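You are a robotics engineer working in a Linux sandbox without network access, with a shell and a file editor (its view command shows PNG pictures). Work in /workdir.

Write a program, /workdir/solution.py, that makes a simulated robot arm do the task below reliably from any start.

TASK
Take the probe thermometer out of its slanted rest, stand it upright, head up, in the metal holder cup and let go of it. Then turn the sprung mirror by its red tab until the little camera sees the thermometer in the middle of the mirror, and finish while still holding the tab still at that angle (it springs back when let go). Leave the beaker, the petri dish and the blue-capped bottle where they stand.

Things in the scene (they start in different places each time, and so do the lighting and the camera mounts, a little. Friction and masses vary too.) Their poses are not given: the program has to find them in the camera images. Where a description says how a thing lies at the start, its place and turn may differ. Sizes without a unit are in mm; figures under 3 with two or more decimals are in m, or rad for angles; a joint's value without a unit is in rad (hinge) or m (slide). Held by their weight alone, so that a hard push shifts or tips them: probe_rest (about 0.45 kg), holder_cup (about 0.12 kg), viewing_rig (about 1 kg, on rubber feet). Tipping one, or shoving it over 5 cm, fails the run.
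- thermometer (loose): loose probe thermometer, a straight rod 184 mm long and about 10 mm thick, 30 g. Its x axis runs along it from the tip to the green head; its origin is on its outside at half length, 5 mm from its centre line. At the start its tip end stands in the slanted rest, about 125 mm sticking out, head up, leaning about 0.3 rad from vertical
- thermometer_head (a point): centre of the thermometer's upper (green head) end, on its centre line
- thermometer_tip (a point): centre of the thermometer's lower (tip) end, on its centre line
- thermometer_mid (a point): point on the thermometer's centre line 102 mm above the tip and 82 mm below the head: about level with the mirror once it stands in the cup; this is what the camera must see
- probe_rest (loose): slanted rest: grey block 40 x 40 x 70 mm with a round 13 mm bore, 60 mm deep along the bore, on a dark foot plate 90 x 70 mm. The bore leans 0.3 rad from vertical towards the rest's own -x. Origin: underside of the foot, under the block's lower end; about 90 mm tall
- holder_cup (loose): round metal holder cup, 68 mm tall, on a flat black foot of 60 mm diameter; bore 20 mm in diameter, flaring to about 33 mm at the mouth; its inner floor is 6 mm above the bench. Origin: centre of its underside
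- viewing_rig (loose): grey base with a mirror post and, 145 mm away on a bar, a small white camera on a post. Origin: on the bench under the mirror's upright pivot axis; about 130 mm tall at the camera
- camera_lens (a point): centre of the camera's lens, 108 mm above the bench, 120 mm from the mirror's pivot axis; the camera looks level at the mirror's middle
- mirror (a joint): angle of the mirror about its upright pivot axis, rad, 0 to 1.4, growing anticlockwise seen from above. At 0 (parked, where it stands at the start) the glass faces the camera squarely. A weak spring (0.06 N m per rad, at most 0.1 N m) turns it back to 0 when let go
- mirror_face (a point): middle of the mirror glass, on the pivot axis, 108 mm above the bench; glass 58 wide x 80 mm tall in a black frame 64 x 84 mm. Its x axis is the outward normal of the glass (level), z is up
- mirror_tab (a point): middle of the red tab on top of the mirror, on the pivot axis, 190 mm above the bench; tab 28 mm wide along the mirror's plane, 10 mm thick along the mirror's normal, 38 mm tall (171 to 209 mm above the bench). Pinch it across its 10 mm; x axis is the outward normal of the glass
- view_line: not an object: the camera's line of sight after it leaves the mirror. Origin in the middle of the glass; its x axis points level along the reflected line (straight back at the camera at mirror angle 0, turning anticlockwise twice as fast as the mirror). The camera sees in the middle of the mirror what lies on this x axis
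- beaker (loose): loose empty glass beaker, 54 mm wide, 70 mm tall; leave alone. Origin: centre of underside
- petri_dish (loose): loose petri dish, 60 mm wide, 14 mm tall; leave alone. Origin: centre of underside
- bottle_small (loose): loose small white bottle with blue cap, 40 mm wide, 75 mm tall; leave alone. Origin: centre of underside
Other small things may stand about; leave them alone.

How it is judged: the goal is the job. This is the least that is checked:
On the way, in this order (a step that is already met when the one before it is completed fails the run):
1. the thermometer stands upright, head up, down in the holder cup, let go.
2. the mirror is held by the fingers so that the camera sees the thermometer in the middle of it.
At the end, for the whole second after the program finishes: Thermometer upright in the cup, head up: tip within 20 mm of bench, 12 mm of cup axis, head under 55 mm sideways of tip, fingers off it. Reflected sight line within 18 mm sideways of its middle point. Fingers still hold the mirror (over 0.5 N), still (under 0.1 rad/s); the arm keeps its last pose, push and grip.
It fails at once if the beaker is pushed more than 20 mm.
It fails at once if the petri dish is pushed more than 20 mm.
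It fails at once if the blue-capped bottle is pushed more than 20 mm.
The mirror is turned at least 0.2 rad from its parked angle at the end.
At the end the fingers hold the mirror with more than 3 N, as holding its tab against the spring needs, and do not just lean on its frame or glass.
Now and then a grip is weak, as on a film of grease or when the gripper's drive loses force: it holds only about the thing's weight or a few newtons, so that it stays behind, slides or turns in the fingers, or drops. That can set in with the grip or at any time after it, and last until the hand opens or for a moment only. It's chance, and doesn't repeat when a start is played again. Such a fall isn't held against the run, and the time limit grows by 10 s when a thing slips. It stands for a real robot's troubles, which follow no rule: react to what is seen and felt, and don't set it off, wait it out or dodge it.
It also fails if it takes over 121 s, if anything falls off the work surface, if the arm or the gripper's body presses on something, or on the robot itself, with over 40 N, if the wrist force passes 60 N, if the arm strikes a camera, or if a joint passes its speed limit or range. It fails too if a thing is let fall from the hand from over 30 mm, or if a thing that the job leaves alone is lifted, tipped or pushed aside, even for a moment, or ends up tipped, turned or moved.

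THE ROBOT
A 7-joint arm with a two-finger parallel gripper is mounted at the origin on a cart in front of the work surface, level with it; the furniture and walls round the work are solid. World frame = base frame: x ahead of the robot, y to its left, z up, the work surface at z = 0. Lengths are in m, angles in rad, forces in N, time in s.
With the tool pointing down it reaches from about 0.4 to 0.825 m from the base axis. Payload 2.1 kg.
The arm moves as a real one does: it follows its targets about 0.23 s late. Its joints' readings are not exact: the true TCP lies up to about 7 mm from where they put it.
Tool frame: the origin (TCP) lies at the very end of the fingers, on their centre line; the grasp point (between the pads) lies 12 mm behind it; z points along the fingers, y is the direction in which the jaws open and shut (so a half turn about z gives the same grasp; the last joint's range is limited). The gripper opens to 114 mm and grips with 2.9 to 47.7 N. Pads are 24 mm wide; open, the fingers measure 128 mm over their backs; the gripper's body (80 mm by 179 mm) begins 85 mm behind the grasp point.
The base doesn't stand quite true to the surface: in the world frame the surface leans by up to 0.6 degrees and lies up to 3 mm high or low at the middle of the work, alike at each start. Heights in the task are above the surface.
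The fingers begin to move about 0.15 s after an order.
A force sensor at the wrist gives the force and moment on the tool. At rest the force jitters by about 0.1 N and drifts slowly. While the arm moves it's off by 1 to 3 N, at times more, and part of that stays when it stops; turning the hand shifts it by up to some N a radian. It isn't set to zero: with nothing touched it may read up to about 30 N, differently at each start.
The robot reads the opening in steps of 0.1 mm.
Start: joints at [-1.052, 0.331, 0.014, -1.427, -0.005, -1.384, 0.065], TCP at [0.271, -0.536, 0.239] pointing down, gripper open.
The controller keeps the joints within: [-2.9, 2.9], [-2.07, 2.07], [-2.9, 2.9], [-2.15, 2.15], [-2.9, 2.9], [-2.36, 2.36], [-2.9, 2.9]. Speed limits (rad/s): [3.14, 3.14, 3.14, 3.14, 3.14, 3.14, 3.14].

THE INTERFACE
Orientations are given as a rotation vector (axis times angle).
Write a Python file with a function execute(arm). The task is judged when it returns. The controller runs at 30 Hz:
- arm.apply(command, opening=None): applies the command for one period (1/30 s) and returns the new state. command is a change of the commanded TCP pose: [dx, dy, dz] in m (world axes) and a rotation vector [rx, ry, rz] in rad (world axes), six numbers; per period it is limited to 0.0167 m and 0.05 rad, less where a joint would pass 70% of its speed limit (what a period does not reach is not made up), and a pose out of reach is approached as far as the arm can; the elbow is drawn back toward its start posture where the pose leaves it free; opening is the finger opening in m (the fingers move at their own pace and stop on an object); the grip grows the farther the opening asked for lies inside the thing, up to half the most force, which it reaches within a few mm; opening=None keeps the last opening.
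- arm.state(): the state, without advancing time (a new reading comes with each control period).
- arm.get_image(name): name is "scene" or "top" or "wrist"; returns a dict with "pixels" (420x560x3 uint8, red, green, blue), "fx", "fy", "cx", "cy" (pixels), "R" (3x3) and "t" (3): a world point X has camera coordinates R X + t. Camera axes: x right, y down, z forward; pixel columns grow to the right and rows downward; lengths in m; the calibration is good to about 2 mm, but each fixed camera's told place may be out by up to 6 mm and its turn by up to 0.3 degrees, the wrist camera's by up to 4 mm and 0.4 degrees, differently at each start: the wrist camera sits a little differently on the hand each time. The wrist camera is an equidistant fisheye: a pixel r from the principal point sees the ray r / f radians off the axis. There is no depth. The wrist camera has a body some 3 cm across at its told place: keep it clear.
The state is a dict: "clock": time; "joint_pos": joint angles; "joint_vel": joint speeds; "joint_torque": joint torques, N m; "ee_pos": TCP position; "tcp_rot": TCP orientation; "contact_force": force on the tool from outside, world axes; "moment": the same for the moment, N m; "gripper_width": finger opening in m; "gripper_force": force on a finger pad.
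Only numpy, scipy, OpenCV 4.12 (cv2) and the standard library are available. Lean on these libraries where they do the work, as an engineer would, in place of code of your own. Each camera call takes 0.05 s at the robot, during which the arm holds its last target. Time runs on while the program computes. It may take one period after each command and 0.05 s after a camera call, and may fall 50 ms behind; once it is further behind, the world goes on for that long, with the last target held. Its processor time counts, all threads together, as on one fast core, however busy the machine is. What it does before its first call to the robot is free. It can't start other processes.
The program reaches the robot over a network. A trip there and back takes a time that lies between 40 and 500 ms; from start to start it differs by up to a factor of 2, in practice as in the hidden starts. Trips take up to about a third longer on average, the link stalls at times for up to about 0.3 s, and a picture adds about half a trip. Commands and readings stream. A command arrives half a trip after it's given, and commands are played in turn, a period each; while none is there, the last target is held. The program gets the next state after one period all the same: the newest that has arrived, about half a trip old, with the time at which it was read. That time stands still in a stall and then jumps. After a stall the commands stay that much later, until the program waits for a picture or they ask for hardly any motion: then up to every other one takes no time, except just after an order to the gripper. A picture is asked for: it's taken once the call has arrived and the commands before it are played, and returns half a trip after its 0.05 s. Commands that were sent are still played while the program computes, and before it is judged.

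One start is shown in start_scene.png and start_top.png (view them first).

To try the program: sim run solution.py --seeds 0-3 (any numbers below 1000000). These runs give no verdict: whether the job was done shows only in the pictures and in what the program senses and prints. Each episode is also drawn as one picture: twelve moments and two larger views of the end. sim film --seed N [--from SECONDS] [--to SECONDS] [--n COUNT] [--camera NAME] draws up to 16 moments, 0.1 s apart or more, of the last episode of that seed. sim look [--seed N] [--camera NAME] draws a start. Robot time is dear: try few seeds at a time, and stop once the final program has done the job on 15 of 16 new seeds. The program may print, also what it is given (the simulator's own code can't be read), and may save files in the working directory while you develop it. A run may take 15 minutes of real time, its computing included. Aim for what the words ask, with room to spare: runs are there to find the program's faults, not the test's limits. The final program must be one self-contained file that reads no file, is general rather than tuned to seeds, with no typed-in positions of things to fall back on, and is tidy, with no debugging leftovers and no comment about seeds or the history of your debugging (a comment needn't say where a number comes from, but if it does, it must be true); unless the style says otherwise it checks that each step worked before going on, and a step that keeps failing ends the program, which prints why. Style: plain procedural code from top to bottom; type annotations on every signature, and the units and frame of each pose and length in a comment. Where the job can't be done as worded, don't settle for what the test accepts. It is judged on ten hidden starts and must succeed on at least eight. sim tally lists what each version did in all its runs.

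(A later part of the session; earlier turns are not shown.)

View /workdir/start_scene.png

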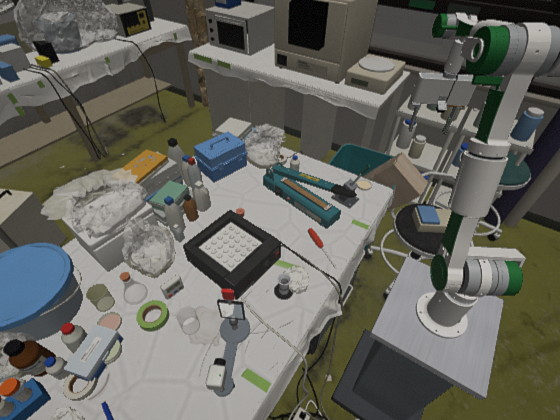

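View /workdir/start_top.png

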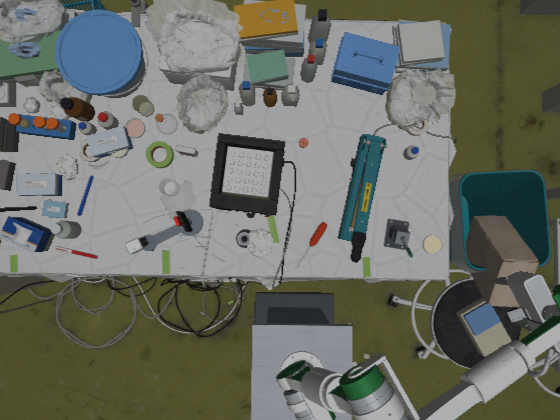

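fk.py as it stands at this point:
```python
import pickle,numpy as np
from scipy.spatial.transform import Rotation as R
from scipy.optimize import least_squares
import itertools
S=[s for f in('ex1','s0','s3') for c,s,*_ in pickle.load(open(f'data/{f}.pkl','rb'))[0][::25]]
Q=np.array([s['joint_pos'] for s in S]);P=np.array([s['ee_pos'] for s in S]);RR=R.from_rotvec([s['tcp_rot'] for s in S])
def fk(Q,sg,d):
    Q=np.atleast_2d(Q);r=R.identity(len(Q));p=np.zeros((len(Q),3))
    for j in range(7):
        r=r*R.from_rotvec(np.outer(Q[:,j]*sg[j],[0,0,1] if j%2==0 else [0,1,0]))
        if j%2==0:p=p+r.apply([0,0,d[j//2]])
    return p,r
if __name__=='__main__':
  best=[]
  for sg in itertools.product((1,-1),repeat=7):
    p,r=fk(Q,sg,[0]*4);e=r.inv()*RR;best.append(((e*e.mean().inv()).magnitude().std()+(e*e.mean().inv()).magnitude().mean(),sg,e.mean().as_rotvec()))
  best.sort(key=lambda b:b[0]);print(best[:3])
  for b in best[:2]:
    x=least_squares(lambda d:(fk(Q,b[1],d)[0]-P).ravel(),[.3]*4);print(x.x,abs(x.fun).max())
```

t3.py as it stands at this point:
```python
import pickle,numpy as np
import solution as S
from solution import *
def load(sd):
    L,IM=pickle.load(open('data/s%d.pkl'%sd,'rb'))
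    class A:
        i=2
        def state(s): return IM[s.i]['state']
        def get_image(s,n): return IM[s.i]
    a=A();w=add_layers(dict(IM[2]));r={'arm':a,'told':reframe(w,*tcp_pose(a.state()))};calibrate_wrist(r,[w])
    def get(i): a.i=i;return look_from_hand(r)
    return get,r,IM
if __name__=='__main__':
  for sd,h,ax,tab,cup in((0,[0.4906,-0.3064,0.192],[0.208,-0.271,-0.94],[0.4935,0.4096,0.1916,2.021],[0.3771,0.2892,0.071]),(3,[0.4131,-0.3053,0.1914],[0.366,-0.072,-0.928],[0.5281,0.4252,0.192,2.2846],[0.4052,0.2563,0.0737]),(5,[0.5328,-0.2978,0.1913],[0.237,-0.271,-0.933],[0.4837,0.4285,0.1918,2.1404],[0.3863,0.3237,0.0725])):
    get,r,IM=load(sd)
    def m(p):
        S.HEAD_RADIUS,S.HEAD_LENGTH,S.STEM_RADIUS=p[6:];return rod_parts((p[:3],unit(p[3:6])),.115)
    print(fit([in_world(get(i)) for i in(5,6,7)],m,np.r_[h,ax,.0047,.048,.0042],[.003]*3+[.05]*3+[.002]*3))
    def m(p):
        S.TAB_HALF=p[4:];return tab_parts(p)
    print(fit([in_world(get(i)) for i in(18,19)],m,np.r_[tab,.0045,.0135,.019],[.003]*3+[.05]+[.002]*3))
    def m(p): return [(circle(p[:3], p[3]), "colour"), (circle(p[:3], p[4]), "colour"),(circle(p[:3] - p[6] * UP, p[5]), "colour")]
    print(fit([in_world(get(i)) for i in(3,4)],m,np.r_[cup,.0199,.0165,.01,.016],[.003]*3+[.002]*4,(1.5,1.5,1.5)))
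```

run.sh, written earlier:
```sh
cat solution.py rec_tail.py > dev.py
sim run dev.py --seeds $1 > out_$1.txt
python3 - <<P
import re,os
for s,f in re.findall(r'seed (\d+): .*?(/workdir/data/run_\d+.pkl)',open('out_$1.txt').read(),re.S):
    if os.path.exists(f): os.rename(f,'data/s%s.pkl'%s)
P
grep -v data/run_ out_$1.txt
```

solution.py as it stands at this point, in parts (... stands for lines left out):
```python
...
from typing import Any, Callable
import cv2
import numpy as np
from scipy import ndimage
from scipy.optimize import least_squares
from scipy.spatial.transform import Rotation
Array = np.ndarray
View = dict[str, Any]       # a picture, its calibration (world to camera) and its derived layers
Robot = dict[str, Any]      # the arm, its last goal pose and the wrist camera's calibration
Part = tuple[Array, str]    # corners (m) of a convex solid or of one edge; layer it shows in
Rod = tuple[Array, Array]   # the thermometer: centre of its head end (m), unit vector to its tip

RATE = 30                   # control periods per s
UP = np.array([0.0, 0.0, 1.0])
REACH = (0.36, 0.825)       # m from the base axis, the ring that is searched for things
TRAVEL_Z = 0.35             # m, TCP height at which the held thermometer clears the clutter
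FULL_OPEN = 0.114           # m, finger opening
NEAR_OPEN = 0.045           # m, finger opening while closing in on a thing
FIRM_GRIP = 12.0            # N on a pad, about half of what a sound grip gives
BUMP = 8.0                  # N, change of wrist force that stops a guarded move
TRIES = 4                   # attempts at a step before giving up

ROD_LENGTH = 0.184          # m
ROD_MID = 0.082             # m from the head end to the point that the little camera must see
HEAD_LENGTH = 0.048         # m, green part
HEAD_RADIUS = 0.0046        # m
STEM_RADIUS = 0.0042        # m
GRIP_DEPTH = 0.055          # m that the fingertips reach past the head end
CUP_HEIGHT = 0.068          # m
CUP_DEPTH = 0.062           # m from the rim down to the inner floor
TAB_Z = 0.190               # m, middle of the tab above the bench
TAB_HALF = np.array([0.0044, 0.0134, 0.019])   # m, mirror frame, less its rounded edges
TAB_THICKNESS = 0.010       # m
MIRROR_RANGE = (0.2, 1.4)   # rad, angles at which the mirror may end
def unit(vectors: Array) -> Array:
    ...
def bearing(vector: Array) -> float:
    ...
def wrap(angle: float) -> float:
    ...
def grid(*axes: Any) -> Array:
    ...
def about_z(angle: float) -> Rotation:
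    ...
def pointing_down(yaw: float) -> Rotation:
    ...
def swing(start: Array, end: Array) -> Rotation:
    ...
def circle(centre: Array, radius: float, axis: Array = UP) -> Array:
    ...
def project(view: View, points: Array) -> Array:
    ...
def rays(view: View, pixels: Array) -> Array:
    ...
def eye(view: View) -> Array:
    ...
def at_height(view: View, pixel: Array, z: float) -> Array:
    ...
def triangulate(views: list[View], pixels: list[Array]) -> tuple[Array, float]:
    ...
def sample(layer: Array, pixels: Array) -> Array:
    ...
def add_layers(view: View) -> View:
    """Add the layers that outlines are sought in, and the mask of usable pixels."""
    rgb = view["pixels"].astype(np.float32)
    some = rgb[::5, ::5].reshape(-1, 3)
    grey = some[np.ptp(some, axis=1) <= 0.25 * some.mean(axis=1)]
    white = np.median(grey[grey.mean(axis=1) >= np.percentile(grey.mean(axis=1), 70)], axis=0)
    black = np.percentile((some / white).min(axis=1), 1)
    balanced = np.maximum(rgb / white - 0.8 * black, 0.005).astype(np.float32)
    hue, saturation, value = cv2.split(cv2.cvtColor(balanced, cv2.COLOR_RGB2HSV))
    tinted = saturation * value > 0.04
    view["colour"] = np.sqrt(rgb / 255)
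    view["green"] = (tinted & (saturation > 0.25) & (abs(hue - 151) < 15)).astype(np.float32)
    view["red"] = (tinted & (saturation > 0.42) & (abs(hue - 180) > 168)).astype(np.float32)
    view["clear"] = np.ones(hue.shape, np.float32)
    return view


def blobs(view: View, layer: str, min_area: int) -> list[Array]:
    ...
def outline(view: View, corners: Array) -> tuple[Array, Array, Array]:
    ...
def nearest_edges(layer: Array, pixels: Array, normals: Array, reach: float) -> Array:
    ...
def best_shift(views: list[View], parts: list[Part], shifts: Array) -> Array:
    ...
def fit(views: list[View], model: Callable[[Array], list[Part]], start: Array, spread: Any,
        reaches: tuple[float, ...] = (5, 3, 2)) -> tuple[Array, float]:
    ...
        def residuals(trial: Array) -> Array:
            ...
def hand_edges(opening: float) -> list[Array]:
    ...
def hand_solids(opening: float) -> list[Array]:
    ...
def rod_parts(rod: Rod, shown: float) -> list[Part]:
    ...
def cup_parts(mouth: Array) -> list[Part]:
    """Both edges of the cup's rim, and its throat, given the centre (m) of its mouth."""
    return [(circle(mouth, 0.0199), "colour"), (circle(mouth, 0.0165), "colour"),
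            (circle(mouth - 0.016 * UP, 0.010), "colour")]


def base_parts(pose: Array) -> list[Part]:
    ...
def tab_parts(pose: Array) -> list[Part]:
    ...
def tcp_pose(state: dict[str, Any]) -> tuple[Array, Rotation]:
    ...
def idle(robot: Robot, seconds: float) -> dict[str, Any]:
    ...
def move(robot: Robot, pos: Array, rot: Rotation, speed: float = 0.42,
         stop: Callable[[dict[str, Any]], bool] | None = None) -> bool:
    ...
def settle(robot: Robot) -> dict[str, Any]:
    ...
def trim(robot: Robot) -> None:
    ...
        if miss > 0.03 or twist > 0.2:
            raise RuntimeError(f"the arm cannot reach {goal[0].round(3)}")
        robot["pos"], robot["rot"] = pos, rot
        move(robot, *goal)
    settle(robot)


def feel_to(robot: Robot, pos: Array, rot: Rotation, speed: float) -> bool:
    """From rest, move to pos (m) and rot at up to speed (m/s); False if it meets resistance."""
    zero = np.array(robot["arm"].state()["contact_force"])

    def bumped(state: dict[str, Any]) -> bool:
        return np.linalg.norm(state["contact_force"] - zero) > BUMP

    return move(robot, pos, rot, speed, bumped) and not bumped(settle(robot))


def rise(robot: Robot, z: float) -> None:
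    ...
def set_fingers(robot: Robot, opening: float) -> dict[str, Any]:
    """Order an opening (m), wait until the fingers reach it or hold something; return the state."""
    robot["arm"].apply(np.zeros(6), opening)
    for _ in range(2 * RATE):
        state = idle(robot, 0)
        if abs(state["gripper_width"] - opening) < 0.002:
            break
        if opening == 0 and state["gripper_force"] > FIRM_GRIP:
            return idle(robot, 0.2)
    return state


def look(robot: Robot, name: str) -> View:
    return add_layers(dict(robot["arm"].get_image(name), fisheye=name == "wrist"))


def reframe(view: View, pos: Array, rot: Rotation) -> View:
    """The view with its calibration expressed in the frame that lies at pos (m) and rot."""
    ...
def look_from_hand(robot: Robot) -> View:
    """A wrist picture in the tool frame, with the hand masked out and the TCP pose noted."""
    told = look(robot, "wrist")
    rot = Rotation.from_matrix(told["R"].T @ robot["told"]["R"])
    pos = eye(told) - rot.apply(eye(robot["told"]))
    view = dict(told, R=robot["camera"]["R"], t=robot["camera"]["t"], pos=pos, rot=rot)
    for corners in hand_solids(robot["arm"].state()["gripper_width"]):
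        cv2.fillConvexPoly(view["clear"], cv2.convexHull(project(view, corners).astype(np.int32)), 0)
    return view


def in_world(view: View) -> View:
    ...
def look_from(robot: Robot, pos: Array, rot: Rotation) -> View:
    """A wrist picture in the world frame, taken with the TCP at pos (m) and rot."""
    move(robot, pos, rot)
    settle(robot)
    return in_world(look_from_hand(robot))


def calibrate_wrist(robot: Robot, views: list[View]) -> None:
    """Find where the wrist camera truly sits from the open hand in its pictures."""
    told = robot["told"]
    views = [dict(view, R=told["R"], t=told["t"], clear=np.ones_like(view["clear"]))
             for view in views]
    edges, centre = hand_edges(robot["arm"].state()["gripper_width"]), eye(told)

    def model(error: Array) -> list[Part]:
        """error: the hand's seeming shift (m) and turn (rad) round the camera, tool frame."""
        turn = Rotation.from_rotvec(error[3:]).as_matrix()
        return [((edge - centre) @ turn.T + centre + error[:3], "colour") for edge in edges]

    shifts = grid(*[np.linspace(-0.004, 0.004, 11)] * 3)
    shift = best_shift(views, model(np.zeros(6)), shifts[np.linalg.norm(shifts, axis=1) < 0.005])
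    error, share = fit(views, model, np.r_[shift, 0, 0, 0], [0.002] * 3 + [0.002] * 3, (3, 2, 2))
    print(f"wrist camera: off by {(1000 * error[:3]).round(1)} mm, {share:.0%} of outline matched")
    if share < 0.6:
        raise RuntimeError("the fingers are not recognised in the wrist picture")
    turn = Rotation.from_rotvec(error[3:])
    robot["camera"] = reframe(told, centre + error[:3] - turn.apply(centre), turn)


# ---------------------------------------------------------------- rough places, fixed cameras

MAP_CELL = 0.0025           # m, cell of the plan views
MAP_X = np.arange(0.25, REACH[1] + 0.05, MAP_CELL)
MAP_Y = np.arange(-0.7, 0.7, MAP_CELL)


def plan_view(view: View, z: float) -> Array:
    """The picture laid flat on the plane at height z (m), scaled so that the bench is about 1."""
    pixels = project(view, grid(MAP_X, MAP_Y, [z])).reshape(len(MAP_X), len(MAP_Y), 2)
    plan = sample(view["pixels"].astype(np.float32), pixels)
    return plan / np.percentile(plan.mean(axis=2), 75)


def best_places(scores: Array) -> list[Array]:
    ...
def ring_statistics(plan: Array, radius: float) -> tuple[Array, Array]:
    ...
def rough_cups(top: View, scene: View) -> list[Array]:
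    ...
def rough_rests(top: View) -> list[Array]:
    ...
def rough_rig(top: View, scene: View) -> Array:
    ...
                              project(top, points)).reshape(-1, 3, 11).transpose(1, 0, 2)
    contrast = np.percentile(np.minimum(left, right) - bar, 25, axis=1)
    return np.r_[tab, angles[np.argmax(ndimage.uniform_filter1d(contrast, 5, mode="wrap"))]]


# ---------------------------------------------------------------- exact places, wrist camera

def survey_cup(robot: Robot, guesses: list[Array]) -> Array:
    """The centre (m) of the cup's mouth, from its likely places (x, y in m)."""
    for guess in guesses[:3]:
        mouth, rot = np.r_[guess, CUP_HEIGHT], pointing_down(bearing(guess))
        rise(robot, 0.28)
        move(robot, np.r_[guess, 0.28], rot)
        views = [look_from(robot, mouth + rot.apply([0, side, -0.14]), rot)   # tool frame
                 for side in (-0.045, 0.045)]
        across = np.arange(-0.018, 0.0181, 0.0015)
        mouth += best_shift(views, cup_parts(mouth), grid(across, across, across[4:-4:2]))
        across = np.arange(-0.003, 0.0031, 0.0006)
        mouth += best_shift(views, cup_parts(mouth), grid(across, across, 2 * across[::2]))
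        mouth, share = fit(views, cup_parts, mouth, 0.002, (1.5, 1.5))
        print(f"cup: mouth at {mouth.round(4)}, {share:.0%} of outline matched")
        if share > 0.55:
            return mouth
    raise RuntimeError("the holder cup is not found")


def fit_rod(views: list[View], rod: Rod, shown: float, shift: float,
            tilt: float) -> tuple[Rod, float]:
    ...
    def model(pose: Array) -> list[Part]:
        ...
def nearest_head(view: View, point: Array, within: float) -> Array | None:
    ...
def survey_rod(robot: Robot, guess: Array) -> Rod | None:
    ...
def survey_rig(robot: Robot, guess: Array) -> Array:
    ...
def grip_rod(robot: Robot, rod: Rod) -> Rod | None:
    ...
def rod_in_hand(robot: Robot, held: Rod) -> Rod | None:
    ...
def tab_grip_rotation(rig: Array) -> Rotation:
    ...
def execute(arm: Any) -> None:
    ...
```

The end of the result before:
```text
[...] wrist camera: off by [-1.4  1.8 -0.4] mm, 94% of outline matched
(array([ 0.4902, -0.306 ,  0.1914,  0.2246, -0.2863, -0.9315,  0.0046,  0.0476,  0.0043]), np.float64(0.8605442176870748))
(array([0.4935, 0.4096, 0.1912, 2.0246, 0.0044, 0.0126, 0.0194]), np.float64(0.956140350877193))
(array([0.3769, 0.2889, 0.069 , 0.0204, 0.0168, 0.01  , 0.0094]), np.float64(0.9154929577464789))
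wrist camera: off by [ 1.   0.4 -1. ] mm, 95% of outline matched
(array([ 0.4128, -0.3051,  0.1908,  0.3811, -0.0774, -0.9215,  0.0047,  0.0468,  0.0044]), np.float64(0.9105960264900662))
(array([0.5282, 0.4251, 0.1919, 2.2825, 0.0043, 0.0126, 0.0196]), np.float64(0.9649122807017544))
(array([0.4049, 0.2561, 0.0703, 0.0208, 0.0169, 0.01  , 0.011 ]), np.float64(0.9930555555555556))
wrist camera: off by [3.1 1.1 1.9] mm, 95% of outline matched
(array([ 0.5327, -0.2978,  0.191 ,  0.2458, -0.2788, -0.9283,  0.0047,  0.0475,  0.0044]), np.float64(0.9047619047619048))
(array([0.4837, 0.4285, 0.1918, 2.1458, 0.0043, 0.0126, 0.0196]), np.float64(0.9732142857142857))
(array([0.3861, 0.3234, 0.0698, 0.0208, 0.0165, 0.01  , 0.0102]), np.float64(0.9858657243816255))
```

```bash
cd /workdir; cat > fk2.py <<'E'
from fk import *
np.set_printoptions(precision=3,suppress=True,linewidth=170)
sg=(1,1,1,-1,1,-1,1)
def fk2(Q,x):
    Q=np.atleast_2d(Q);r=R.identity(len(Q));p=np.zeros((len(Q),3));J=[]
    for j in range(7):
        r=r*R.from_rotvec(np.outer(Q[:,j]*sg[j],[0,0,1] if j%2==0 else [0,1,0]))
        p=p+r.apply(x[3*j:3*j+3]);J.append(p)
    return p,r*R.from_rotvec([0,0,np.pi]),J
x=least_squares(lambda x:np.r_[(fk2(Q,x)[0]-P).ravel(),1e-4*x],np.zeros(21));X=x.x;print(X.reshape(7,3),abs(x.fun).max())
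lim=np.array([2.9,2.07,2.9,2.15,2.9,2.36,2.9]);q0=np.array([-1.052,0.331,0.014,-1.427,-0.005,-1.384,0.065])
def ik(p,rot,q):
    def f(q):
        a,b,_=fk2(q,X);return np.r_[(a[0]-p)*5,(b[0]*rot.inv()).as_rotvec(),0.003*(q-q0)[1:]]
    s=least_squares(f,q,bounds=(-lim,lim));return s.x,np.linalg.norm(s.fun[:6])
from solution import pointing_down
if __name__=='__main__':
 for r in(.38,.42,.5,.6):
  for tilt in (0,.5,.78):
    out=[]
    for yaw in np.radians([0,45,90,135,165]):
        q,e=ik([r,0,.008],pointing_down(yaw)*R.from_euler('y',tilt),np.r_[0,q0[1:6],-yaw]);out.append(round(e,3))
    print('pick',r,tilt,np.array(out))
 for tilt in(-.78,-1.07,-1.4):
  for yaw in(0,-.7,-1.3):
   for z in(.16,.3): print('ins',tilt,yaw,z,*ik([.44,0,z],pointing_down(yaw)*R.from_euler('y',tilt),np.r_[0,q0[1:6],-yaw]))
E
python3 fk2.py
```

```text
[[ 0.     0.033  0.214]
 [-0.     0.033  0.238]
 [ 0.    -0.034  0.238]
 [-0.    -0.034  0.226]
 [ 0.    -0.018  0.226]
 [ 0.    -0.018  0.17 ]
 [ 0.    -0.     0.17 ]] 2.3751499999080516e-05
pick 0.38 0 [0.    0.    0.    0.    0.033]
pick 0.38 0.5 [0.314 0.14  0.    0.    0.   ]
pick 0.38 0.78 [0.554 0.215 0.    0.    0.   ]
pick 0.42 0 [0. 0. 0. 0. 0.]
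pick 0.42 0.5 [0.217 0.047 0.    0.    0.   ]
pick 0.42 0.78 [0.457 0.133 0.    0.    0.   ]
pick 0.5 0 [0. 0. 0. 0. 0.]
pick 0.5 0.5 [0.02 0.   0.   0.   0.  ]
pick 0.5 0.78 [0.259 0.    0.    0.    0.   ]
pick 0.6 0 [0. 0. 0. 0. 0.]
pick 0.6 0.5 [0. 0. 0. 0. 0.]
pick 0.6 0.78 [0.131 0.    0.    0.    0.   ]
ins -0.78 0 0.16 [ 0.015  0.604  0.06  -1.423  0.022 -1.893  0.077] 6.2460772218354e-06
ins -0.78 0 0.3 [ 0.012  0.506  0.067 -1.25   0.032 -2.164  0.091] 8.683389594532809e-06
ins -0.78 -0.7 0.16 [-0.216  0.537  0.039 -1.511  0.349 -1.786  0.476] 6.117809963214625e-06
ins -0.78 -0.7 0.3 [-0.217  0.43   0.04  -1.338  0.389 -2.047  0.583] 9.193529445299398e-06
ins -0.78 -1.3 0.16 [-0.361  0.387 -0.016 -1.73   0.601 -1.565  0.747] 6.827985499194345e-06
ins -0.78 -1.3 0.3 [-0.361  0.26  -0.016 -1.56   0.619 -1.81   0.919] 9.074278024101157e-06
ins -1.07 0 0.16 [-0.004  0.792  0.092 -1.283  0.025 -2.136  0.1  ] 9.975082885992574e-06
ins -1.07 0 0.3 [-0.028  0.654  0.135 -1.176  0.04  -2.36   0.139] 0.024558511815950534
ins -1.07 -0.7 0.16 [-0.305  0.709  0.113 -1.403  0.416 -1.99   0.491] 9.247170692059951e-06
ins -1.07 -0.7 0.3 [-0.298  0.58   0.101 -1.276  0.502 -2.22   0.621] 1.1975576614346192e-05
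ins -1.07 -1.3 0.16 [-0.528  0.541  0.094 -1.687  0.699 -1.718  0.673] 7.014212323751172e-06
ins -1.07 -1.3 0.3 [-0.52   0.383  0.078 -1.563  0.763 -1.933  0.859] 9.688809525878156e-06
ins -1.4 0 0.16 [-0.013  0.969  0.111 -1.19   0.045 -2.36   0.131] 0.025703720588884184
ins -1.4 0 0.3 [-0.519  1.948  2.649 -1.307  0.332 -2.36   2.9  ] 0.20775559194009793
ins -1.4 -0.7 0.16 [-0.362  0.895  0.172 -1.319  0.512 -2.191  0.54 ] 1.249067367183119e-05
ins -1.4 -0.7 0.3 [-0.404  0.724  0.235 -1.27   0.636 -2.36   0.738] 1.7988199811664052e-05
ins -1.4 -1.3 0.16 [-0.657  0.728  0.208 -1.651  0.784 -1.866  0.637] 8.38463152937971e-06
ins -1.4 -1.3 0.3 [-0.651  0.53   0.192 -1.594  0.899 -2.043  0.828] 1.0672353971945131e-05
```

```bash
cd /workdir; cp solution.py v1.py; python3 - <<'E'
s=open('solution.py').read()
def rep(a,b):
    global s
    assert s.count(a)==1,(a,s.count(a));s=s.replace(a,b)
def between(a,b,new):
    global s
    i=s.index(a);j=s.index(b,i) if b else len(s);s=s[:i]+new+s[j:]
between('TRAVEL_Z =','\n\n# ------','''TRAVEL_Z = 0.36             # m, TCP height at which the held thermometer clears the clutter
CLEAR_Z = 0.26              # m, TCP height at which the empty hand clears the clutter
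FULL_OPEN = 0.114           # m, finger opening
NEAR_OPEN = 0.04            # m, finger opening while closing in on a thing
PAD_HALF_WIDTH = 0.012      # m
HAND_LENGTH = 0.34          # m from the wrist's bend to the TCP
FIRM_GRIP = 12.0            # N on a pad, about half of what a sound grip gives
BUMP = 8.0                  # N, change of wrist force that stops a guarded move
TRIES = 4                   # attempts at a step before giving up

ROD_LENGTH = 0.184          # m
ROD_MID = 0.082             # m from the head end to the point that the little camera must see
ROD_SHOWN = 0.115           # m from the head end that stay in sight in the rest or the cup
HEAD_LENGTH = 0.0475        # m, green part
HEAD_RADIUS = 0.0047        # m
STEM_RADIUS = 0.0044        # m
STANDING_HEAD_Z = 0.17      # m, rough height of the green part in the rest or the cup
GRIP_DEPTH = 0.055          # m that the fingertips reach past the head end of a standing rod
CUP_HEIGHT = 0.068          # m
CUP_DEPTH = 0.062           # m from the rim down to the inner floor
TAB_Z = 0.190               # m, middle of the tab above the bench
TAB_HALF = np.array([0.0043, 0.0126, 0.0195])   # m, mirror frame: box that outlines the tab best
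TAB_THICKNESS = 0.010       # m
MIRROR_RANGE = (0.2, 1.4)   # rad, angles at which the mirror may end

MAP_CELL = 0.0025           # m, cell of the plan views made from the fixed cameras
MAP_X = np.arange(0.25, REACH[1] + 0.05, MAP_CELL)   # m, their rows
MAP_Y = np.arange(-0.7, 0.7, MAP_CELL)               # m, their columns
''')
between('MAP_CELL = 0.0025           # m, cell of the plan views\n','def plan_view','')
rep("saturation * value > 0.04","saturation * value > 0.03")
rep('''    return [(circle(mouth, 0.0199), "colour"), (circle(mouth, 0.0165), "colour"),
            (circle(mouth - 0.016 * UP, 0.010), "colour")]''','''    return [(circle(mouth, 0.0207), "colour"), (circle(mouth, 0.0167), "colour"),
            (circle(mouth - 0.010 * UP, 0.010), "colour")]''')
rep('''    """Add the layers that outlines are sought in, and the mask of usable pixels."""''',
'''    """Add the layers that outlines are sought in, and the mask of usable pixels.

    Hues are judged after taking out the light's tint and most of the haze.
    """''')
between('def feel_to','def rise','''def empty(state: dict[str, Any]) -> bool:
    """Whether the fingers have shut on nothing."""
    return state["gripper_width"] < 0.004


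def feel_to(robot: Robot, pos: Array, rot: Rotation, speed: float, limit: float = BUMP) -> bool:
    """From rest, move to pos (m) and rot at up to speed (m/s).

    Stops and returns False on meeting a force over limit (N) or losing what the fingers hold.
    """
    zero = np.array(robot["arm"].state()["contact_force"])

    def trouble(state: dict[str, Any]) -> bool:
        return np.linalg.norm(state["contact_force"] - zero) > limit or empty(state)

    arrived = move(robot, pos, rot, speed, trouble)
    return not trouble(settle(robot)) and arrived


''')
rep('''        if opening == 0 and state["gripper_force"] > FIRM_GRIP:''','''        if opening == 0 and state["gripper_force"] > 1.0:''')
rep('''def look(robot''','''def let_go(robot: Robot, opening: float) -> None:
    """Open the fingers to opening (m), draw them back along the tool's axis and go up clear."""
    set_fingers(robot, opening)
    move(robot, robot["pos"] - robot["rot"].apply([0, 0, 0.07]), robot["rot"], 0.2)
    rise(robot, CLEAR_Z)
    robot["arm"].apply(np.zeros(6), FULL_OPEN)


def look(robot''')
between('def calibrate_wrist','    def model(error','''def calibrate_wrist(robot: Robot) -> None:
    """With the arm at rest, find where the wrist camera truly sits from the hand in its picture."""
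    picture, state = look(robot, "wrist"), robot["arm"].state()
    told = robot["told"] = reframe(picture, *tcp_pose(state))
    edges, centre = hand_edges(state["gripper_width"]), eye(told)   # m, tool frame

''')
rep("best_shift(views, model(np.zeros(6)), shifts[","best_shift([told], model(np.zeros(6)), shifts[")
rep("fit(views, model, np.r_[shift, 0, 0, 0], [0.002] * 3 + [0.002] * 3, (3, 2, 2))","fit([told], model, np.r_[shift, 0, 0, 0], 0.002, (3, 2, 2))")
rep('''        cv2.fillConvexPoly(view["clear"], cv2.convexHull(project(view, corners).astype(np.int32)), 0)''','''        hull = cv2.convexHull(project(view, corners).astype(np.int32))
        cv2.fillConvexPoly(view["clear"], hull, 0)''')
between('def survey_cup',None,'''def fit_cup(views: list[View], mouth: Array, heights: Array) -> tuple[Array, float]:
    """Refine the centre (m) of the cup's mouth, trying the changes of height (m); and its match."""
    for span, step in ((0.018, 0.0015), (0.003, 0.0006)):   # m
        across = np.arange(-span, span + step / 2, step)
        mouth = mouth + best_shift(views, cup_parts(mouth), grid(across, across, heights))
        heights = heights / 3
    return fit(views, cup_parts, mouth, [0.002, 0.002, np.ptp(heights) + 1e-5], (1.5, 1.5))


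def survey_cup(robot: Robot, guesses: list[Array]) -> Array:
    """The centre (m) of the cup's mouth, from its likely places (x, y in m)."""
    for guess in guesses[:TRIES]:
        mouth, rot = np.r_[guess, CUP_HEIGHT], pointing_down(bearing(guess))
        rise(robot, CLEAR_Z)
        views = [look_from(robot, np.r_[guess, CLEAR_Z] + rot.apply([0, side, 0]), rot)
                 for side in (0.06, -0.045)]   # m, tool frame
        mouth, share = fit_cup(views, mouth, np.linspace(-0.009, 0.009, 7))
        print(f"cup: mouth at {mouth.round(4)}, {share:.0%} of outline matched")
        if share > 0.65:
            return mouth
    raise RuntimeError("the holder cup is not found")


def nearest_patch(view: View, layer: str, point: Array, within: float) -> Array | None:
    """Pixels of the layer's patch closest to a point (m), if its ray passes within (m) of it."""
    patches = blobs(view, layer, 50)
    misses = [np.linalg.norm(np.cross(rays(view, patch.mean(axis=0)), point - eye(view)))
              for patch in patches]
    return patches[np.argmin(misses)] if patches and min(misses) < within else None


def fit_rod(views: list[View], centre: Array, axis: Array) -> tuple[Rod, float]:
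    """Refine the thermometer's pose from its green part's centre (m) and its axis; and its match."""
    shown = ROD_SHOWN if axis[2] < -0.8 else ROD_LENGTH
    pose, share = fit(views, lambda p: rod_parts((p[:3], unit(p[3:])), shown),
                      np.r_[centre - axis * HEAD_LENGTH / 2, axis],
                      [0.005] * 3 + [0.1] * 3, (7, 4, 2))
    return (pose[:3], unit(pose[3:])), share


def survey_rod(robot: Robot, guess: Array) -> Rod | None:
    """The pose of the thermometer, if its green part lies near guess (m)."""
    rot = pointing_down(bearing(guess))
    rise(robot, CLEAR_Z)
    views, patches, within = [], [], 0.1
    for offset in ([-0.01, 0, -0.02], [0.04, -0.04, 0], [0.04, 0.04, 0]):   # m, tool frame
        views.append(look_from(robot, np.r_[guess[:2], CLEAR_Z] + rot.apply(offset), rot))
        patches.append(nearest_patch(views[-1], "green", guess, within))
        if patches[-1] is None:
            return None
        if len(views) == 1:
            guess, within = at_height(views[0], patches[0].mean(axis=0), guess[2]), 0.06
        else:
            guess, within = triangulate(views, [patch.mean(axis=0) for patch in patches])[0], 0.03
    # Each patch spans a plane through its camera; the rod lies along all three planes.
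    planes = [np.linalg.svd(rays(view, patch), full_matrices=False)[2][2]
              for view, patch in zip(views, patches)]
    line = np.linalg.svd(planes)[2][2]
    rod, share = max((fit_rod(views, guess, axis) for axis in (line, -line) if axis[2] < 0.6),
                     key=lambda result: result[1])
    print(f"thermometer: head at {rod[0].round(4)}, axis {rod[1].round(3)}, "
          f"{share:.0%} of outline matched")
    return rod if share > 0.55 else None


def search_rod(robot: Robot) -> Rod:
    """Sweep the bench with the wrist camera for a thermometer that is not where it was expected."""
    rise(robot, TRAVEL_Z)
    here = bearing(robot["pos"])
    for angle in sorted((-0.7, -0.25, 0.2, 0.65), key=lambda a: abs(a - here)):   # rad
        view = look_from(robot, about_z(angle).apply([0.54, 0, TRAVEL_Z]), pointing_down(angle))
        for patch in blobs(view, "green", 50):
            point = at_height(view, patch.mean(axis=0), 0.05)
            if len(patch) < 700 and REACH[0] < np.hypot(*point[:2]) < REACH[1]:
                rod = survey_rod(robot, point)
                if rod is not None:
                    return rod
    raise RuntimeError("the thermometer is not in sight")


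def survey_rig(robot: Robot, guess: Array) -> Array:
    """The tab's middle (m) and the bearing (rad) of the little camera, refined from a guess."""
    rot, ahead = tab_grip_rotation(guess), about_z(guess[3]).apply([1.0, 0, 0])
    rise(robot, CLEAR_Z)
    for attempt in range(TRIES):
        above = np.r_[guess[:2], CLEAR_Z + 0.01 + 0.015 * attempt]
        views = [look_from(robot, above + side * ahead, rot) for side in (0.06, -0.035)]
        patches = [nearest_patch(view, "red", guess[:3], 0.035) for view in views]
        if any(patch is None for patch in patches):
            continue
        middle, _ = triangulate(views, [patch.mean(axis=0) for patch in patches])
        tab, tab_share = fit(views, tab_parts, np.r_[middle, guess[3]], [0.005] * 3 + [0.1])
        base, share = fit(views, base_parts, np.r_[tab[:3] - TAB_Z * UP, tab[3]],
                          [0.003] * 3 + [0.1], (10, 6, 3, 2))
        print(f"rig: tab at {tab.round(4)}, base at {base.round(4)}, "
              f"{tab_share:.0%} and {share:.0%} of outline matched")
        if min(tab_share, share) > 0.55 and np.linalg.norm(base[:2] - tab[:2]) < 0.008:
            return np.r_[tab[:3], base[3]]
    raise RuntimeError("the viewing rig is not recognised")


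def sideways_error(robot: Robot, parts: list[Part]) -> Array | None:
    """Come to rest and see how far (m) across the tool's axis parts are from where they should be."""
    trim(robot)
    across = robot["rot"].as_matrix()[:, :2]
    shift, share = fit([in_world(look_from_hand(robot))],
                       lambda s: [(corners + across @ s, layer) for corners, layer in parts],
                       np.zeros(2), 0.003, (8, 4, 2))
    return across @ shift if share > 0.5 else None


# ---------------------------------------------------------------- the thermometer

def standing(rod: Rod) -> bool:
    return rod[1][2] < -0.82


def in_cup(rod: Rod, mouth: Array) -> bool:
    """Whether the thermometer stands head up on the floor of the cup with that mouth (m)."""
    tip = rod[0] + ROD_LENGTH * rod[1] - (mouth - CUP_DEPTH * UP)
    return standing(rod) and np.hypot(*tip[:2]) < 0.012 and tip[2] < 0.012


def rod_grip_pose(rod: Rod) -> tuple[Array, Rotation]:
    """TCP position (m) and rotation for gripping the thermometer's green part.

    A standing rod is gripped end on. A fallen one is pinched from above by a hand that leans
    over its head end, which leaves less for the wrist to bend when standing it up.
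    """
    head, axis = rod
    yaw = bearing(head) + wrap(2 * (bearing(axis) - bearing(head))) / 2
    if standing(rod):
        return head + GRIP_DEPTH * axis, swing(-UP, axis) * pointing_down(yaw)
    point, level = head + 0.035 * axis, unit(axis * [1, 1, 0])
    for lean in (0.45, 0.35, 0.25, 0.15):   # rad
        if np.hypot(*(point - HAND_LENGTH * np.sin(lean) * level)[:2]) > REACH[0]:
            rot = swing(-UP, np.sin(lean) * level - np.cos(lean) * UP) * pointing_down(yaw)
            return point + (PAD_HALF_WIDTH * np.sin(lean) - HEAD_RADIUS) * UP, rot
    raise RuntimeError("the thermometer lies too near the base to be picked up")


def touch_down(robot: Robot, pos: Array) -> bool:
    """Lower the fingertips in small steps onto a surface that they should meet at about pos (m)."""
    rot, step = robot["rot"], 0.0012 * UP
    if not feel_to(robot, pos + 4 * step, rot, 0.03):
        return False
    for _ in range(7):
        if not feel_to(robot, robot["pos"] - step, rot, 0.03, limit=2.0):
            move(robot, tcp_pose(robot["arm"].state())[0] + step / 2, rot)
            settle(robot)
            break
    return True


def grip_rod(robot: Robot, rod: Rod) -> Rod | None:
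    """Grip the thermometer; returns its pose in the tool frame, or None if the grip is not sound."""
    pos, rot = rod_grip_pose(rod)
    above = pos - rot.apply([0, 0, 0.085 if standing(rod) else 0.04])
    robot["arm"].apply(np.zeros(6), NEAR_OPEN)
    if not standing(rod):
        move(robot, np.r_[above[:2], CLEAR_Z], rot)
    move(robot, above, rot, 0.2)
    shift = sideways_error(robot, rod_parts(rod, ROD_SHOWN)[:1])
    if shift is None:
        print("the thermometer is not where it was seen")
        return None
    if not (feel_to(robot, pos + shift, rot, 0.08) if standing(rod)
            else touch_down(robot, pos + shift)):
        print("the fingers met something on the way to the thermometer")
        return None
    state = set_fingers(robot, 0)
    if empty(state) or state["gripper_width"] > 0.012 or state["gripper_force"] < FIRM_GRIP:
        print(f"poor grip: {state['gripper_width']:.4f} m, {state['gripper_force']:.1f} N")
        return None
    pos, rot = tcp_pose(state)
    in_plane = np.array([1, 0, 1])   # the pads centre the rod between them
    return (rot.inv().apply(rod[0] + shift - pos) * in_plane,
            unit(rot.inv().apply(rod[1]) * in_plane))


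def rod_in_hand(robot: Robot, held: Rod) -> Rod | None:
    """The thermometer's pose (tool frame) after any slide or turn from held; None if it is gone."""
    view = look_from_hand(robot)
    if empty(robot["arm"].state()):
        return None
    head, axis = held

    def slipped(slip: Array) -> Rod:
        """slip: slide (m) towards the tip, shift (m) along tool y, turn (rad) between the pads."""
        pivot = head + axis * (slip[0] - head @ axis) / 2
        turn = Rotation.from_euler("y", slip[2])
        return pivot + turn.apply(head + slip[0] * axis - pivot) + [0, slip[1], 0], turn.apply(axis)

    slides = np.arange(-0.02, 0.06, 0.001)[:, None] * axis
    slide = best_shift([view], rod_parts(held, ROD_SHOWN)[:1], slides) @ axis
    slip, share = fit([view], lambda s: rod_parts(slipped(s), ROD_SHOWN)[:1],
                      np.array([slide, 0, 0]), [0.005, 0.001, 0.05], (6, 3, 2))
    print(f"in hand: slid {1000 * slip[0]:.1f} mm, turned {slip[2]:.3f} rad, "
          f"{share:.0%} of outline matched")
    return slipped(slip * [1, 0, abs(slip[2]) > 0.05 and share > 0.7])


def lift_rod(robot: Robot, rod: Rod, held: Rod) -> bool:
    """Lift the thermometer clear. If it slips at the first pull, put it back and return False."""
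    way = -rod[1] if standing(rod) else UP
    start, rot = robot["pos"], robot["rot"]
    free = feel_to(robot, start + 0.02 * way, rot, 0.06)
    now = rod_in_hand(robot, held)
    if now is None:
        return False
    slide = np.linalg.norm(now[0] - held[0])
    if not free or slide > 0.005 or robot["arm"].state()["gripper_force"] < FIRM_GRIP:
        print("the thermometer slips or sticks: putting it back")
        feel_to(robot, start + min(slide + 0.002, 0.02) * way, rot, 0.04)
        return False
    # Far enough to leave the rest's bore even if the rod slides to the ends of the fingers.
    return move(robot, start + 0.125 * way, rot, 0.12, empty)


def insertion_rotation(held: Rod, mouth: Array) -> Rotation:
    """Tool rotation that holds the thermometer (tool frame) upright over the cup's mouth (m).

    A hand that has to lean far does so across the line to the base, where the wrist can follow.
    """
    yaw = bearing(mouth)
    if abs(held[1][0]) > 0.5:
        yaw += -1.3 if held[1][0] > 0 else np.pi - 1.3
    return pointing_down(yaw) * swing(held[1], UP)


def tip_pose(held: Rod, tip: Array, mouth: Array) -> tuple[Array, Rotation]:
    """TCP position (m) and rotation that hold the thermometer upright with its tip at tip (m)."""
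    rot = insertion_rotation(held, mouth)
    return tip - rot.apply(held[0] + ROD_LENGTH * held[1]), rot


def carry_rod(robot: Robot, held: Rod, mouth: Array) -> bool:
    """Take the thermometer to a point well above the cup's mouth (m); False if it drops."""
    pos, rot = tip_pose(held, mouth + 0.055 * UP, mouth)
    level = pointing_down(bearing(robot["pos"]))
    route = [(np.r_[robot["pos"][:2], TRAVEL_Z], level),
             (np.r_[pos[:2], TRAVEL_Z], rot), (pos, rot)]
    return all(move(robot, *pose, 0.33, empty) for pose in route)


def insert_rod(robot: Robot, held: Rod, mouth: Array) -> None:
    """Lower the thermometer until its tip is at the floor of the cup, unless it drops in first."""
    for attempt in range(TRIES):
        trim(robot)
        now = rod_in_hand(robot, held)
        if now is None:
            return
        if attempt > 0:
            mouth, _ = fit_cup([in_world(look_from_hand(robot))], mouth, np.zeros(1))
        above, (pos, rot) = robot["pos"], tip_pose(now, mouth - (CUP_DEPTH - 0.002) * UP, mouth)
        if np.linalg.norm((pos - above)[:2]) > 0.002:
            move(robot, np.r_[pos[:2], above[2]], rot)
            trim(robot)
        if feel_to(robot, pos, rot, 0.07):
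            return
        pos, rot = tcp_pose(robot["arm"].state())
        move(robot, pos + 0.001 * UP, rot)
        now = rod_in_hand(robot, held)
        if now is None or (pos + rot.apply(now[0] + ROD_LENGTH * now[1]) - mouth)[2] < -0.045:
            return
        print("the thermometer caught on the cup: trying again")
        move(robot, above, rot, 0.1)
    raise RuntimeError("the thermometer does not go into the cup")


def move_rod_to_cup(robot: Robot, rod: Rod, mouth: Array) -> Array:
    """One attempt at standing the thermometer in the cup; returns where (m) to look for it next."""
    held = grip_rod(robot, rod)
    if held is None or not lift_rod(robot, rod, held):
        let_go(robot, NEAR_OPEN)
        return rod[0] + rod[1] * HEAD_LENGTH / 2
    if not carry_rod(robot, held, mouth):
        print("the thermometer dropped")
        below = np.r_[tcp_pose(robot["arm"].state())[0][:2], 0.05]
        set_fingers(robot, FULL_OPEN)
        return below
    insert_rod(robot, held, mouth)
    let_go(robot, FULL_OPEN)
    return np.r_[mouth[:2], STANDING_HEAD_Z]


def stand_rod_in_cup(robot: Robot, guess: Array, mouth: Array) -> Rod:
    """Get the thermometer from near guess (m) into the cup; returns the pose it is seen in there."""
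    rod = survey_rod(robot, guess) or search_rod(robot)
    for _ in range(TRIES):
        guess = move_rod_to_cup(robot, rod, mouth)
        rod = survey_rod(robot, guess) or search_rod(robot)
        if in_cup(rod, mouth):
            return rod
    raise RuntimeError("the thermometer keeps ending up outside the cup")


# ---------------------------------------------------------------- the mirror

def tab_grip_rotation(rig: Array) -> Rotation:
    """Tool rotation that pinches the parked tab, leaving the wrist room to turn it."""
    natural = bearing(rig) - 0.4
    return pointing_down(natural + wrap(2 * (rig[3] + np.pi / 2 - natural)) / 2)


def mirror_angle(rig: Array, target: Array) -> float:
    """The mirror angle (rad) that reflects the little camera's sight onto target (m)."""
    angle = (bearing(target - rig[:3]) - rig[3]) % (2 * np.pi) / 2
    if not MIRROR_RANGE[0] < angle < MIRROR_RANGE[1]:
        raise RuntimeError(f"the mirror would need {angle:.2f} rad, which is outside its range")
    return angle


def holds_tab(state: dict[str, Any]) -> bool:
    """Whether the pads press firmly and lie flat on the tab, so that it faces as they do."""
    return (state["gripper_force"] > FIRM_GRIP
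            and abs(state["gripper_width"] - TAB_THICKNESS) < 0.0005)


def turn_mirror(robot: Robot, rig: Array, target: Array) -> bool:
    """Turn the gripped tab to aim at target (m); False if the grip or the aim does not hold."""
    parked = tab_grip_rotation(rig)
    angle = mirror_angle(rig, target)
    for _ in range(TRIES):
        if not move(robot, robot["pos"], about_z(angle) * parked, stop=lambda s: not holds_tab(s)):
            return False
        settle(robot)
        view = in_world(look_from_hand(robot))
        base, share = fit([view], base_parts, rig - np.r_[TAB_Z * UP, 0], [0.003] * 3 + [0.03])
        normal = rig[3] + (view["rot"] * parked.inv()).as_rotvec()[2]
        sight = 2 * normal - (base[3] if share > 0.55 else rig[3])
        error = wrap(bearing(target - rig[:3]) - sight)
        miss = error * np.linalg.norm((target - rig[:3])[:2])
        print(f"mirror: at {angle:.3f} rad, sight line {1000 * miss:.1f} mm from the thermometer")
        if abs(miss) < 0.003:
            return all(holds_tab(idle(robot, 0)) for _ in range(RATE // 3))
        angle += error / 2
    return False


def aim_mirror(robot: Robot, rig: Array, target: Array) -> None:
    """Grip the tab and hold the mirror so that the little camera sees target (m) in its middle."""
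    parked = tab_grip_rotation(rig)
    for _ in range(TRIES):
        robot["arm"].apply(np.zeros(6), NEAR_OPEN)
        move(robot, rig[:3] + 0.035 * UP, parked)
        shift = sideways_error(robot, tab_parts(rig))
        if shift is not None:
            rig = rig + np.r_[shift, 0]
            if (feel_to(robot, rig[:3] - 0.013 * UP, parked, 0.06)
                    and holds_tab(set_fingers(robot, 0)) and turn_mirror(robot, rig, target)):
                return
        print("no sound hold on the tab: easing it back to grip again")
        move(robot, robot["pos"], parked)
        settle(robot)
        set_fingers(robot, NEAR_OPEN)
    raise RuntimeError("the mirror cannot be held at its angle")


# ---------------------------------------------------------------- the job

def execute(arm: Any) -> None:
    pos, rot = tcp_pose(arm.state())
    robot = {"arm": arm, "pos": pos, "rot": rot}
    try:
        top, scene = look(robot, "top"), look(robot, "scene")
        calibrate_wrist(robot)
        rig, rest = rough_rig(top, scene), rough_rests(top)[0]
        mouth = survey_cup(robot, rough_cups(top, scene))
        head, axis = stand_rod_in_cup(robot, np.r_[rest, STANDING_HEAD_Z], mouth)
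        aim_mirror(robot, survey_rig(robot, rig), head + ROD_MID * axis)
        print(f"done after {arm.state()['clock']:.1f} s")
    except RuntimeError as reason:
        print(f"stopped: {reason}")
''')
open('solution.py','w').write(s)
E
cat > t3.py <<'E'
import pickle,numpy as np,time
import solution as S
from solution import *
np.set_printoptions(precision=4,suppress=True,linewidth=150)
def load(sd):
    L,IM=pickle.load(open('data/s%s.pkl'%sd,'rb'))
    class A:
        i=2
        def state(s): return IM[s.i]['state']
        def get_image(s,n): return IM[s.i]
    a=A();r={'arm':a};calibrate_wrist(r)
    def get(i): a.i=i;return look_from_hand(r)
    return get,r,IM
if __name__=='__main__':
  for sd in(0,2,3,5,6,7,25):
    get,r,IM=load(sd)
    top,scene=[add_layers(dict(IM[i])) for i in(0,1)];t=time.time()
    m,q=fit_cup([in_world(get(i)) for i in(3,4)],np.r_[rough_cups(top,scene)[0],.068],np.linspace(-.009,.009,7));print(sd,m,q,time.time()-t,fit_cup([in_world(get(12))],m,np.zeros(1)))
    for i in(9,10,11,12,14):
        r['arm'].i=i;rod_in_hand(r,(np.array([0,0,-.055]),UP))
E
python3 t3.py
```

```text
wrist camera: off by [-1.4  1.8 -0.4] mm, 94% of outline matched
0 [0.3769 0.2889 0.0698] 0.8838028169014085 0.5839841365814209 (array([0.3769, 0.2888, 0.0698]), np.float64(0.8297872340425532))
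in hand: slid 0.6 mm, turned 0.041 rad, 97% of outline matched
in hand: slid 0.6 mm, turned 0.041 rad, 97% of outline matched
in hand: slid 0.6 mm, turned 0.042 rad, 97% of outline matched
in hand: slid 0.2 mm, turned 0.052 rad, 94% of outline matched
in hand: slid 0.2 mm, turned 0.051 rad, 97% of outline matched
wrist camera: off by [-2.4  0.2  1.2] mm, 95% of outline matched
2 [0.4573 0.2357 0.0696] 0.9788732394366197 0.555488109588623 (array([0.4571, 0.2356, 0.0696]), np.float64(0.9))
in hand: slid 0.8 mm, turned 0.021 rad, 97% of outline matched
in hand: slid 0.8 mm, turned 0.018 rad, 100% of outline matched
in hand: slid 0.8 mm, turned 0.018 rad, 100% of outline matched
in hand: slid 0.5 mm, turned 0.025 rad, 97% of outline matched
in hand: slid 0.8 mm, turned 0.018 rad, 100% of outline matched
wrist camera: off by [ 1.   0.4 -1. ] mm, 95% of outline matched
3 [0.405  0.2562 0.0707] 0.9930555555555556 0.5785245895385742 (array([0.4049, 0.2561, 0.0707]), np.float64(0.9078014184397163))
in hand: slid 0.3 mm, turned 0.005 rad, 97% of outline matched
in hand: slid 0.4 mm, turned 0.004 rad, 97% of outline matched
in hand: slid 0.4 mm, turned 0.004 rad, 97% of outline matched
in hand: slid 0.4 mm, turned 0.011 rad, 97% of outline matched
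in hand: slid 0.4 mm, turned 0.011 rad, 97% of outline matched
wrist camera: off by [3.1 1.1 1.9] mm, 95% of outline matched
5 [0.3861 0.3234 0.0696] 0.9859154929577465 0.5722415447235107 (array([0.386 , 0.3233, 0.0696]), np.float64(0.8928571428571429))
in hand: slid 0.8 mm, turned 0.023 rad, 89% of outline matched
in hand: slid 0.8 mm, turned 0.023 rad, 89% of outline matched
in hand: slid 0.9 mm, turned 0.022 rad, 89% of outline matched
in hand: slid 1.0 mm, turned 0.028 rad, 89% of outline matched
in hand: slid 0.8 mm, turned 0.029 rad, 83% of outline matched
wrist camera: off by [ 0.7  1.2 -2.2] mm, 96% of outline matched
6 [0.4069 0.231  0.0692] 1.0 0.5389659404754639 (array([0.4068, 0.2309, 0.0692]), np.float64(0.900709219858156))
in hand: slid 0.9 mm, turned 0.038 rad, 97% of outline matched
in hand: slid 0.9 mm, turned 0.037 rad, 94% of outline matched
in hand: slid 0.9 mm, turned 0.038 rad, 97% of outline matched
in hand: slid 0.5 mm, turned 0.047 rad, 94% of outline matched
in hand: slid 0.6 mm, turned 0.046 rad, 89% of outline matched
wrist camera: off by [ 0.9 -1.7 -0.2] mm, 93% of outline matched
7 [0.4573 0.264  0.0692] 0.9929577464788732 0.5437071323394775 (array([0.4572, 0.264 , 0.0692]), np.float64(0.9078014184397163))
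in hand: slid -0.0 mm, turned 0.020 rad, 100% of outline matched
in hand: slid 24.2 mm, turned 0.015 rad, 100% of outline matched
in hand: slid 29.3 mm, turned 0.014 rad, 100% of outline matched
in hand: slid 29.5 mm, turned 0.014 rad, 98% of outline matched
in hand: slid 29.0 mm, turned -0.109 rad, 75% of outline matched
wrist camera: off by [-1.5 -2.3  0.1] mm, 94% of outline matched
25 [0.4173 0.1576 0.0684] 0.8456140350877193 0.4818577766418457 (array([0.4173, 0.1577, 0.0684]), np.float64(0.8))
in hand: slid 2.3 mm, turned 0.022 rad, 100% of outline matched
in hand: slid 2.5 mm, turned 0.019 rad, 100% of outline matched
in hand: slid 2.5 mm, turned 0.018 rad, 100% of outline matched
in hand: slid 2.3 mm, turned 0.021 rad, 100% of outline matched
in hand: slid 2.3 mm, turned 0.020 rad, 100% of outline matched
```

```bash
cd /workdir; python3 - <<'E'
s=open('solution.py').read()
def rep(a,b):
    global s
    assert s.count(a)==1,(a,s.count(a));s=s.replace(a,b)
def between(a,b,new):
    global s
    i=s.index(a);j=s.index(b,i) if b else len(s);s=s[:i]+new+s[j:]
between('def rod_in_hand','def insertion_rotation','''def slipped(held: Rod, slip: Array) -> Rod:
    """A pose (tool frame) after a slide (m) tipwards, a shift (m) in y and a turn (rad) about y."""
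    head, axis = held
    pivot = head + axis * (slip[0] - head @ axis) / 2
    turn = Rotation.from_euler("y", slip[2])
    return pivot + turn.apply(head + slip[0] * axis - pivot) + [0, slip[1], 0], turn.apply(axis)


def see_slip(robot: Robot, held: Rod) -> tuple[Array, float]:
    """How the thermometer seems to have slipped from held (tool frame), and its match."""
    view = look_from_hand(robot)
    slides = np.arange(-0.02, 0.06, 0.001)[:, None] * held[1]
    slide = best_shift([view], rod_parts(held, ROD_SHOWN)[:1], slides) @ held[1]
    slip, share = fit([view], lambda s: rod_parts(slipped(held, s), ROD_SHOWN)[:1],
                      np.array([slide, 0, 0]), [0.005, 0.001, 0.05], (6, 3, 2))
    print(f"in hand: slid {1000 * slip[0]:.1f} mm, turned {slip[2]:.3f} rad, "
          f"{share:.0%} of outline matched")
    return slip, share


def rod_in_hand(robot: Robot, held: Rod, no_turn: float) -> Rod | None:
    """The thermometer's pose (tool frame) now, or None if it is gone.

    no_turn (rad) is the turn that see_slip reads on this grip when there is none.
    """
    (slide, _, turn), share = see_slip(robot, held)
    if empty(robot["arm"].state()):
        return None
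    turned = abs(turn - no_turn) > 0.04 and share > 0.85
    return slipped(held, np.array([slide, 0, turn - no_turn if turned else 0]))


def lift_rod(robot: Robot, rod: Rod, held: Rod) -> float | None:
    """Lift the thermometer clear; returns the no_turn reading (rad) of rod_in_hand.

    If it slips at the first short pull it is put back, and the result is None.
    """
    way = -rod[1] if standing(rod) else UP
    start, rot = robot["pos"], robot["rot"]
    free = feel_to(robot, start + 0.02 * way, rot, 0.06)
    (slide, _, turn), _ = see_slip(robot, held)
    if not free or slide > 0.006 or robot["arm"].state()["gripper_force"] < FIRM_GRIP:
        print("the thermometer slips or sticks: putting it back")
        feel_to(robot, start + np.clip(slide + 0.002, 0.002, 0.02) * way, rot, 0.04)
        return None
    # Far enough to leave the rest's bore even if the rod slides to the ends of the fingers.
    return turn if move(robot, start + 0.125 * way, rot, 0.12, empty) else None


''')
rep('''def insert_rod(robot: Robot, held: Rod, mouth: Array)''','''def insert_rod(robot: Robot, held: Rod, no_turn: float, mouth: Array)''')
s=s.replace("now = rod_in_hand(robot, held)","now = rod_in_hand(robot, held, no_turn)")
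rep('''    if held is None or not lift_rod(robot, rod, held):
''','''    no_turn = None if held is None else lift_rod(robot, rod, held)
    if no_turn is None:
''')
rep("insert_rod(robot, held, mouth)","insert_rod(robot, held, no_turn, mouth)")
open('solution.py','w').write(s)
E
bash run.sh 1,4,7,26 || true
```

```text
seed 1: ran (62.36 s, 0.58 s of it while the program computed)
  peaks (forces smoothed over 0.04 s; joint_speed as a share of its limit): {'wrist_N': 6.29, 'joint_speed': 0.41}
  printed:
    wrist camera: off by [-0.8 -2.7  0.1] mm, 95% of outline matched
    cup: mouth at [0.4202 0.1855 0.0692], 96% of outline matched
    thermometer: head at [ 0.5767 -0.2794  0.1919], axis [ 0.359 -0.103 -0.928], 85% of outline matched
    in hand: slid 0.5 mm, turned 0.008 rad, 100% of outline matched
    in hand: slid 0.4 mm, turned 0.011 rad, 97% of outline matched
    thermometer: head at [0.441  0.2149 0.1837], axis [-0.133 -0.188 -0.973], 83% of outline matched
    rig: tab at [0.5191 0.4219 0.1916 2.3087], base at [5.1910e-01 4.2360e-01 1.9000e-03 2.2923e+00], 94% and 83% of outline matched
    mirror: at 1.020 rad, sight line 2.3 mm from the thermometer
    done after 60.8 s
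seed 4: ran (70.02 s, 0.71 s of it while the program computed)
  peaks (forces smoothed over 0.04 s; joint_speed as a share of its limit): {'wrist_N': 6.79, 'joint_speed': 0.39}
  printed:
    wrist camera: off by [ 1.4 -0.1  3.6] mm, 94% of outline matched
    cup: mouth at [0.3548 0.2292 0.069 ], 98% of outline matched
    thermometer: head at [ 0.5333 -0.2708  0.1919], axis [ 0.283 -0.226 -0.932], 89% of outline matched
    in hand: slid 0.1 mm, turned 0.011 rad, 97% of outline matched
    in hand: slid -0.0 mm, turned 0.025 rad, 97% of outline matched
    thermometer: head at [0.3319 0.1989 0.1846], axis [ 0.159  0.209 -0.965], 89% of outline matched
    rig: tab at [0.5331 0.4093 0.1917 2.2662], base at [5.3300e-01 4.1070e-01 1.5000e-03 2.2605e+00], 95% and 83% of outline matched
    mirror: at 0.840 rad, sight line 3.6 mm from the thermometer
    mirror: at 0.847 rad, sight line -2.8 mm from the thermometer
    done after 68.4 s
seed 7: ran (65.79 s, 0.54 s of it while the program computed)
  peaks (forces smoothed over 0.04 s; joint_speed as a share of its limit): {'wrist_N': 7.88, 'joint_speed': 0.36}
  printed:
    wrist camera: off by [ 0.9 -1.7 -0.2] mm, 93% of outline matched
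    cup: mouth at [0.4574 0.2636 0.0693], 100% of outline matched
    thermometer: head at [ 0.4151 -0.273   0.1916], axis [ 0.286 -0.235 -0.929], 89% of outline matched
    in hand: slid -0.3 mm, turned 0.008 rad, 100% of outline matched
    in hand: slid -0.3 mm, turned 0.015 rad, 100% of outline matched
    thermometer: head at [0.4782 0.2929 0.184 ], axis [-0.136 -0.19  -0.972], 84% of outline matched
    rig: tab at [0.5142 0.4359 0.1922 2.1687], base at [5.1420e-01 4.3730e-01 1.1000e-03 2.1619e+00], 96% and 86% of outline matched
    mirror: at 1.131 rad, sight line 1.3 mm from the thermometer
    done after 64.2 s
seed 26: ran (64.01 s, 0.55 s of it while the program computed)
  peaks (forces smoothed over 0.04 s; joint_speed as a share of its limit): {'wrist_N': 7.93, 'joint_speed': 0.32}
  printed:
    wrist camera: off by [-2.1 -0.2 -0.2] mm, 95% of outline matched
    cup: mouth at [0.3968 0.171  0.0683], 97% of outline matched
    thermometer: head at [ 0.3863 -0.3308  0.1911], axis [ 0.369 -0.095 -0.925], 93% of outline matched
    in hand: slid 0.6 mm, turned -0.004 rad, 97% of outline matched
    in hand: slid 0.5 mm, turned 0.013 rad, 95% of outline matched
    thermometer: head at [0.4314 0.1803 0.1831], axis [-0.23  -0.051 -0.972], 80% of outline matched
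    rig: tab at [0.5207 0.4604 0.1925 2.1919], base at [0.5211 0.4619 0.0022 2.1923], 96% and 85% of outline matched
    mirror: at 1.078 rad, sight line 2.6 mm from the thermometer
    done after 62.4 s
seed 1 drawn, picture: /workdir/pics/film_46_1.png
seed 4 drawn, picture: /workdir/pics/film_46_4.png
seed 7 drawn, picture: /workdir/pics/film_46_7.png
seed 26 drawn, picture: /workdir/pics/film_46_26.png
4 run
```

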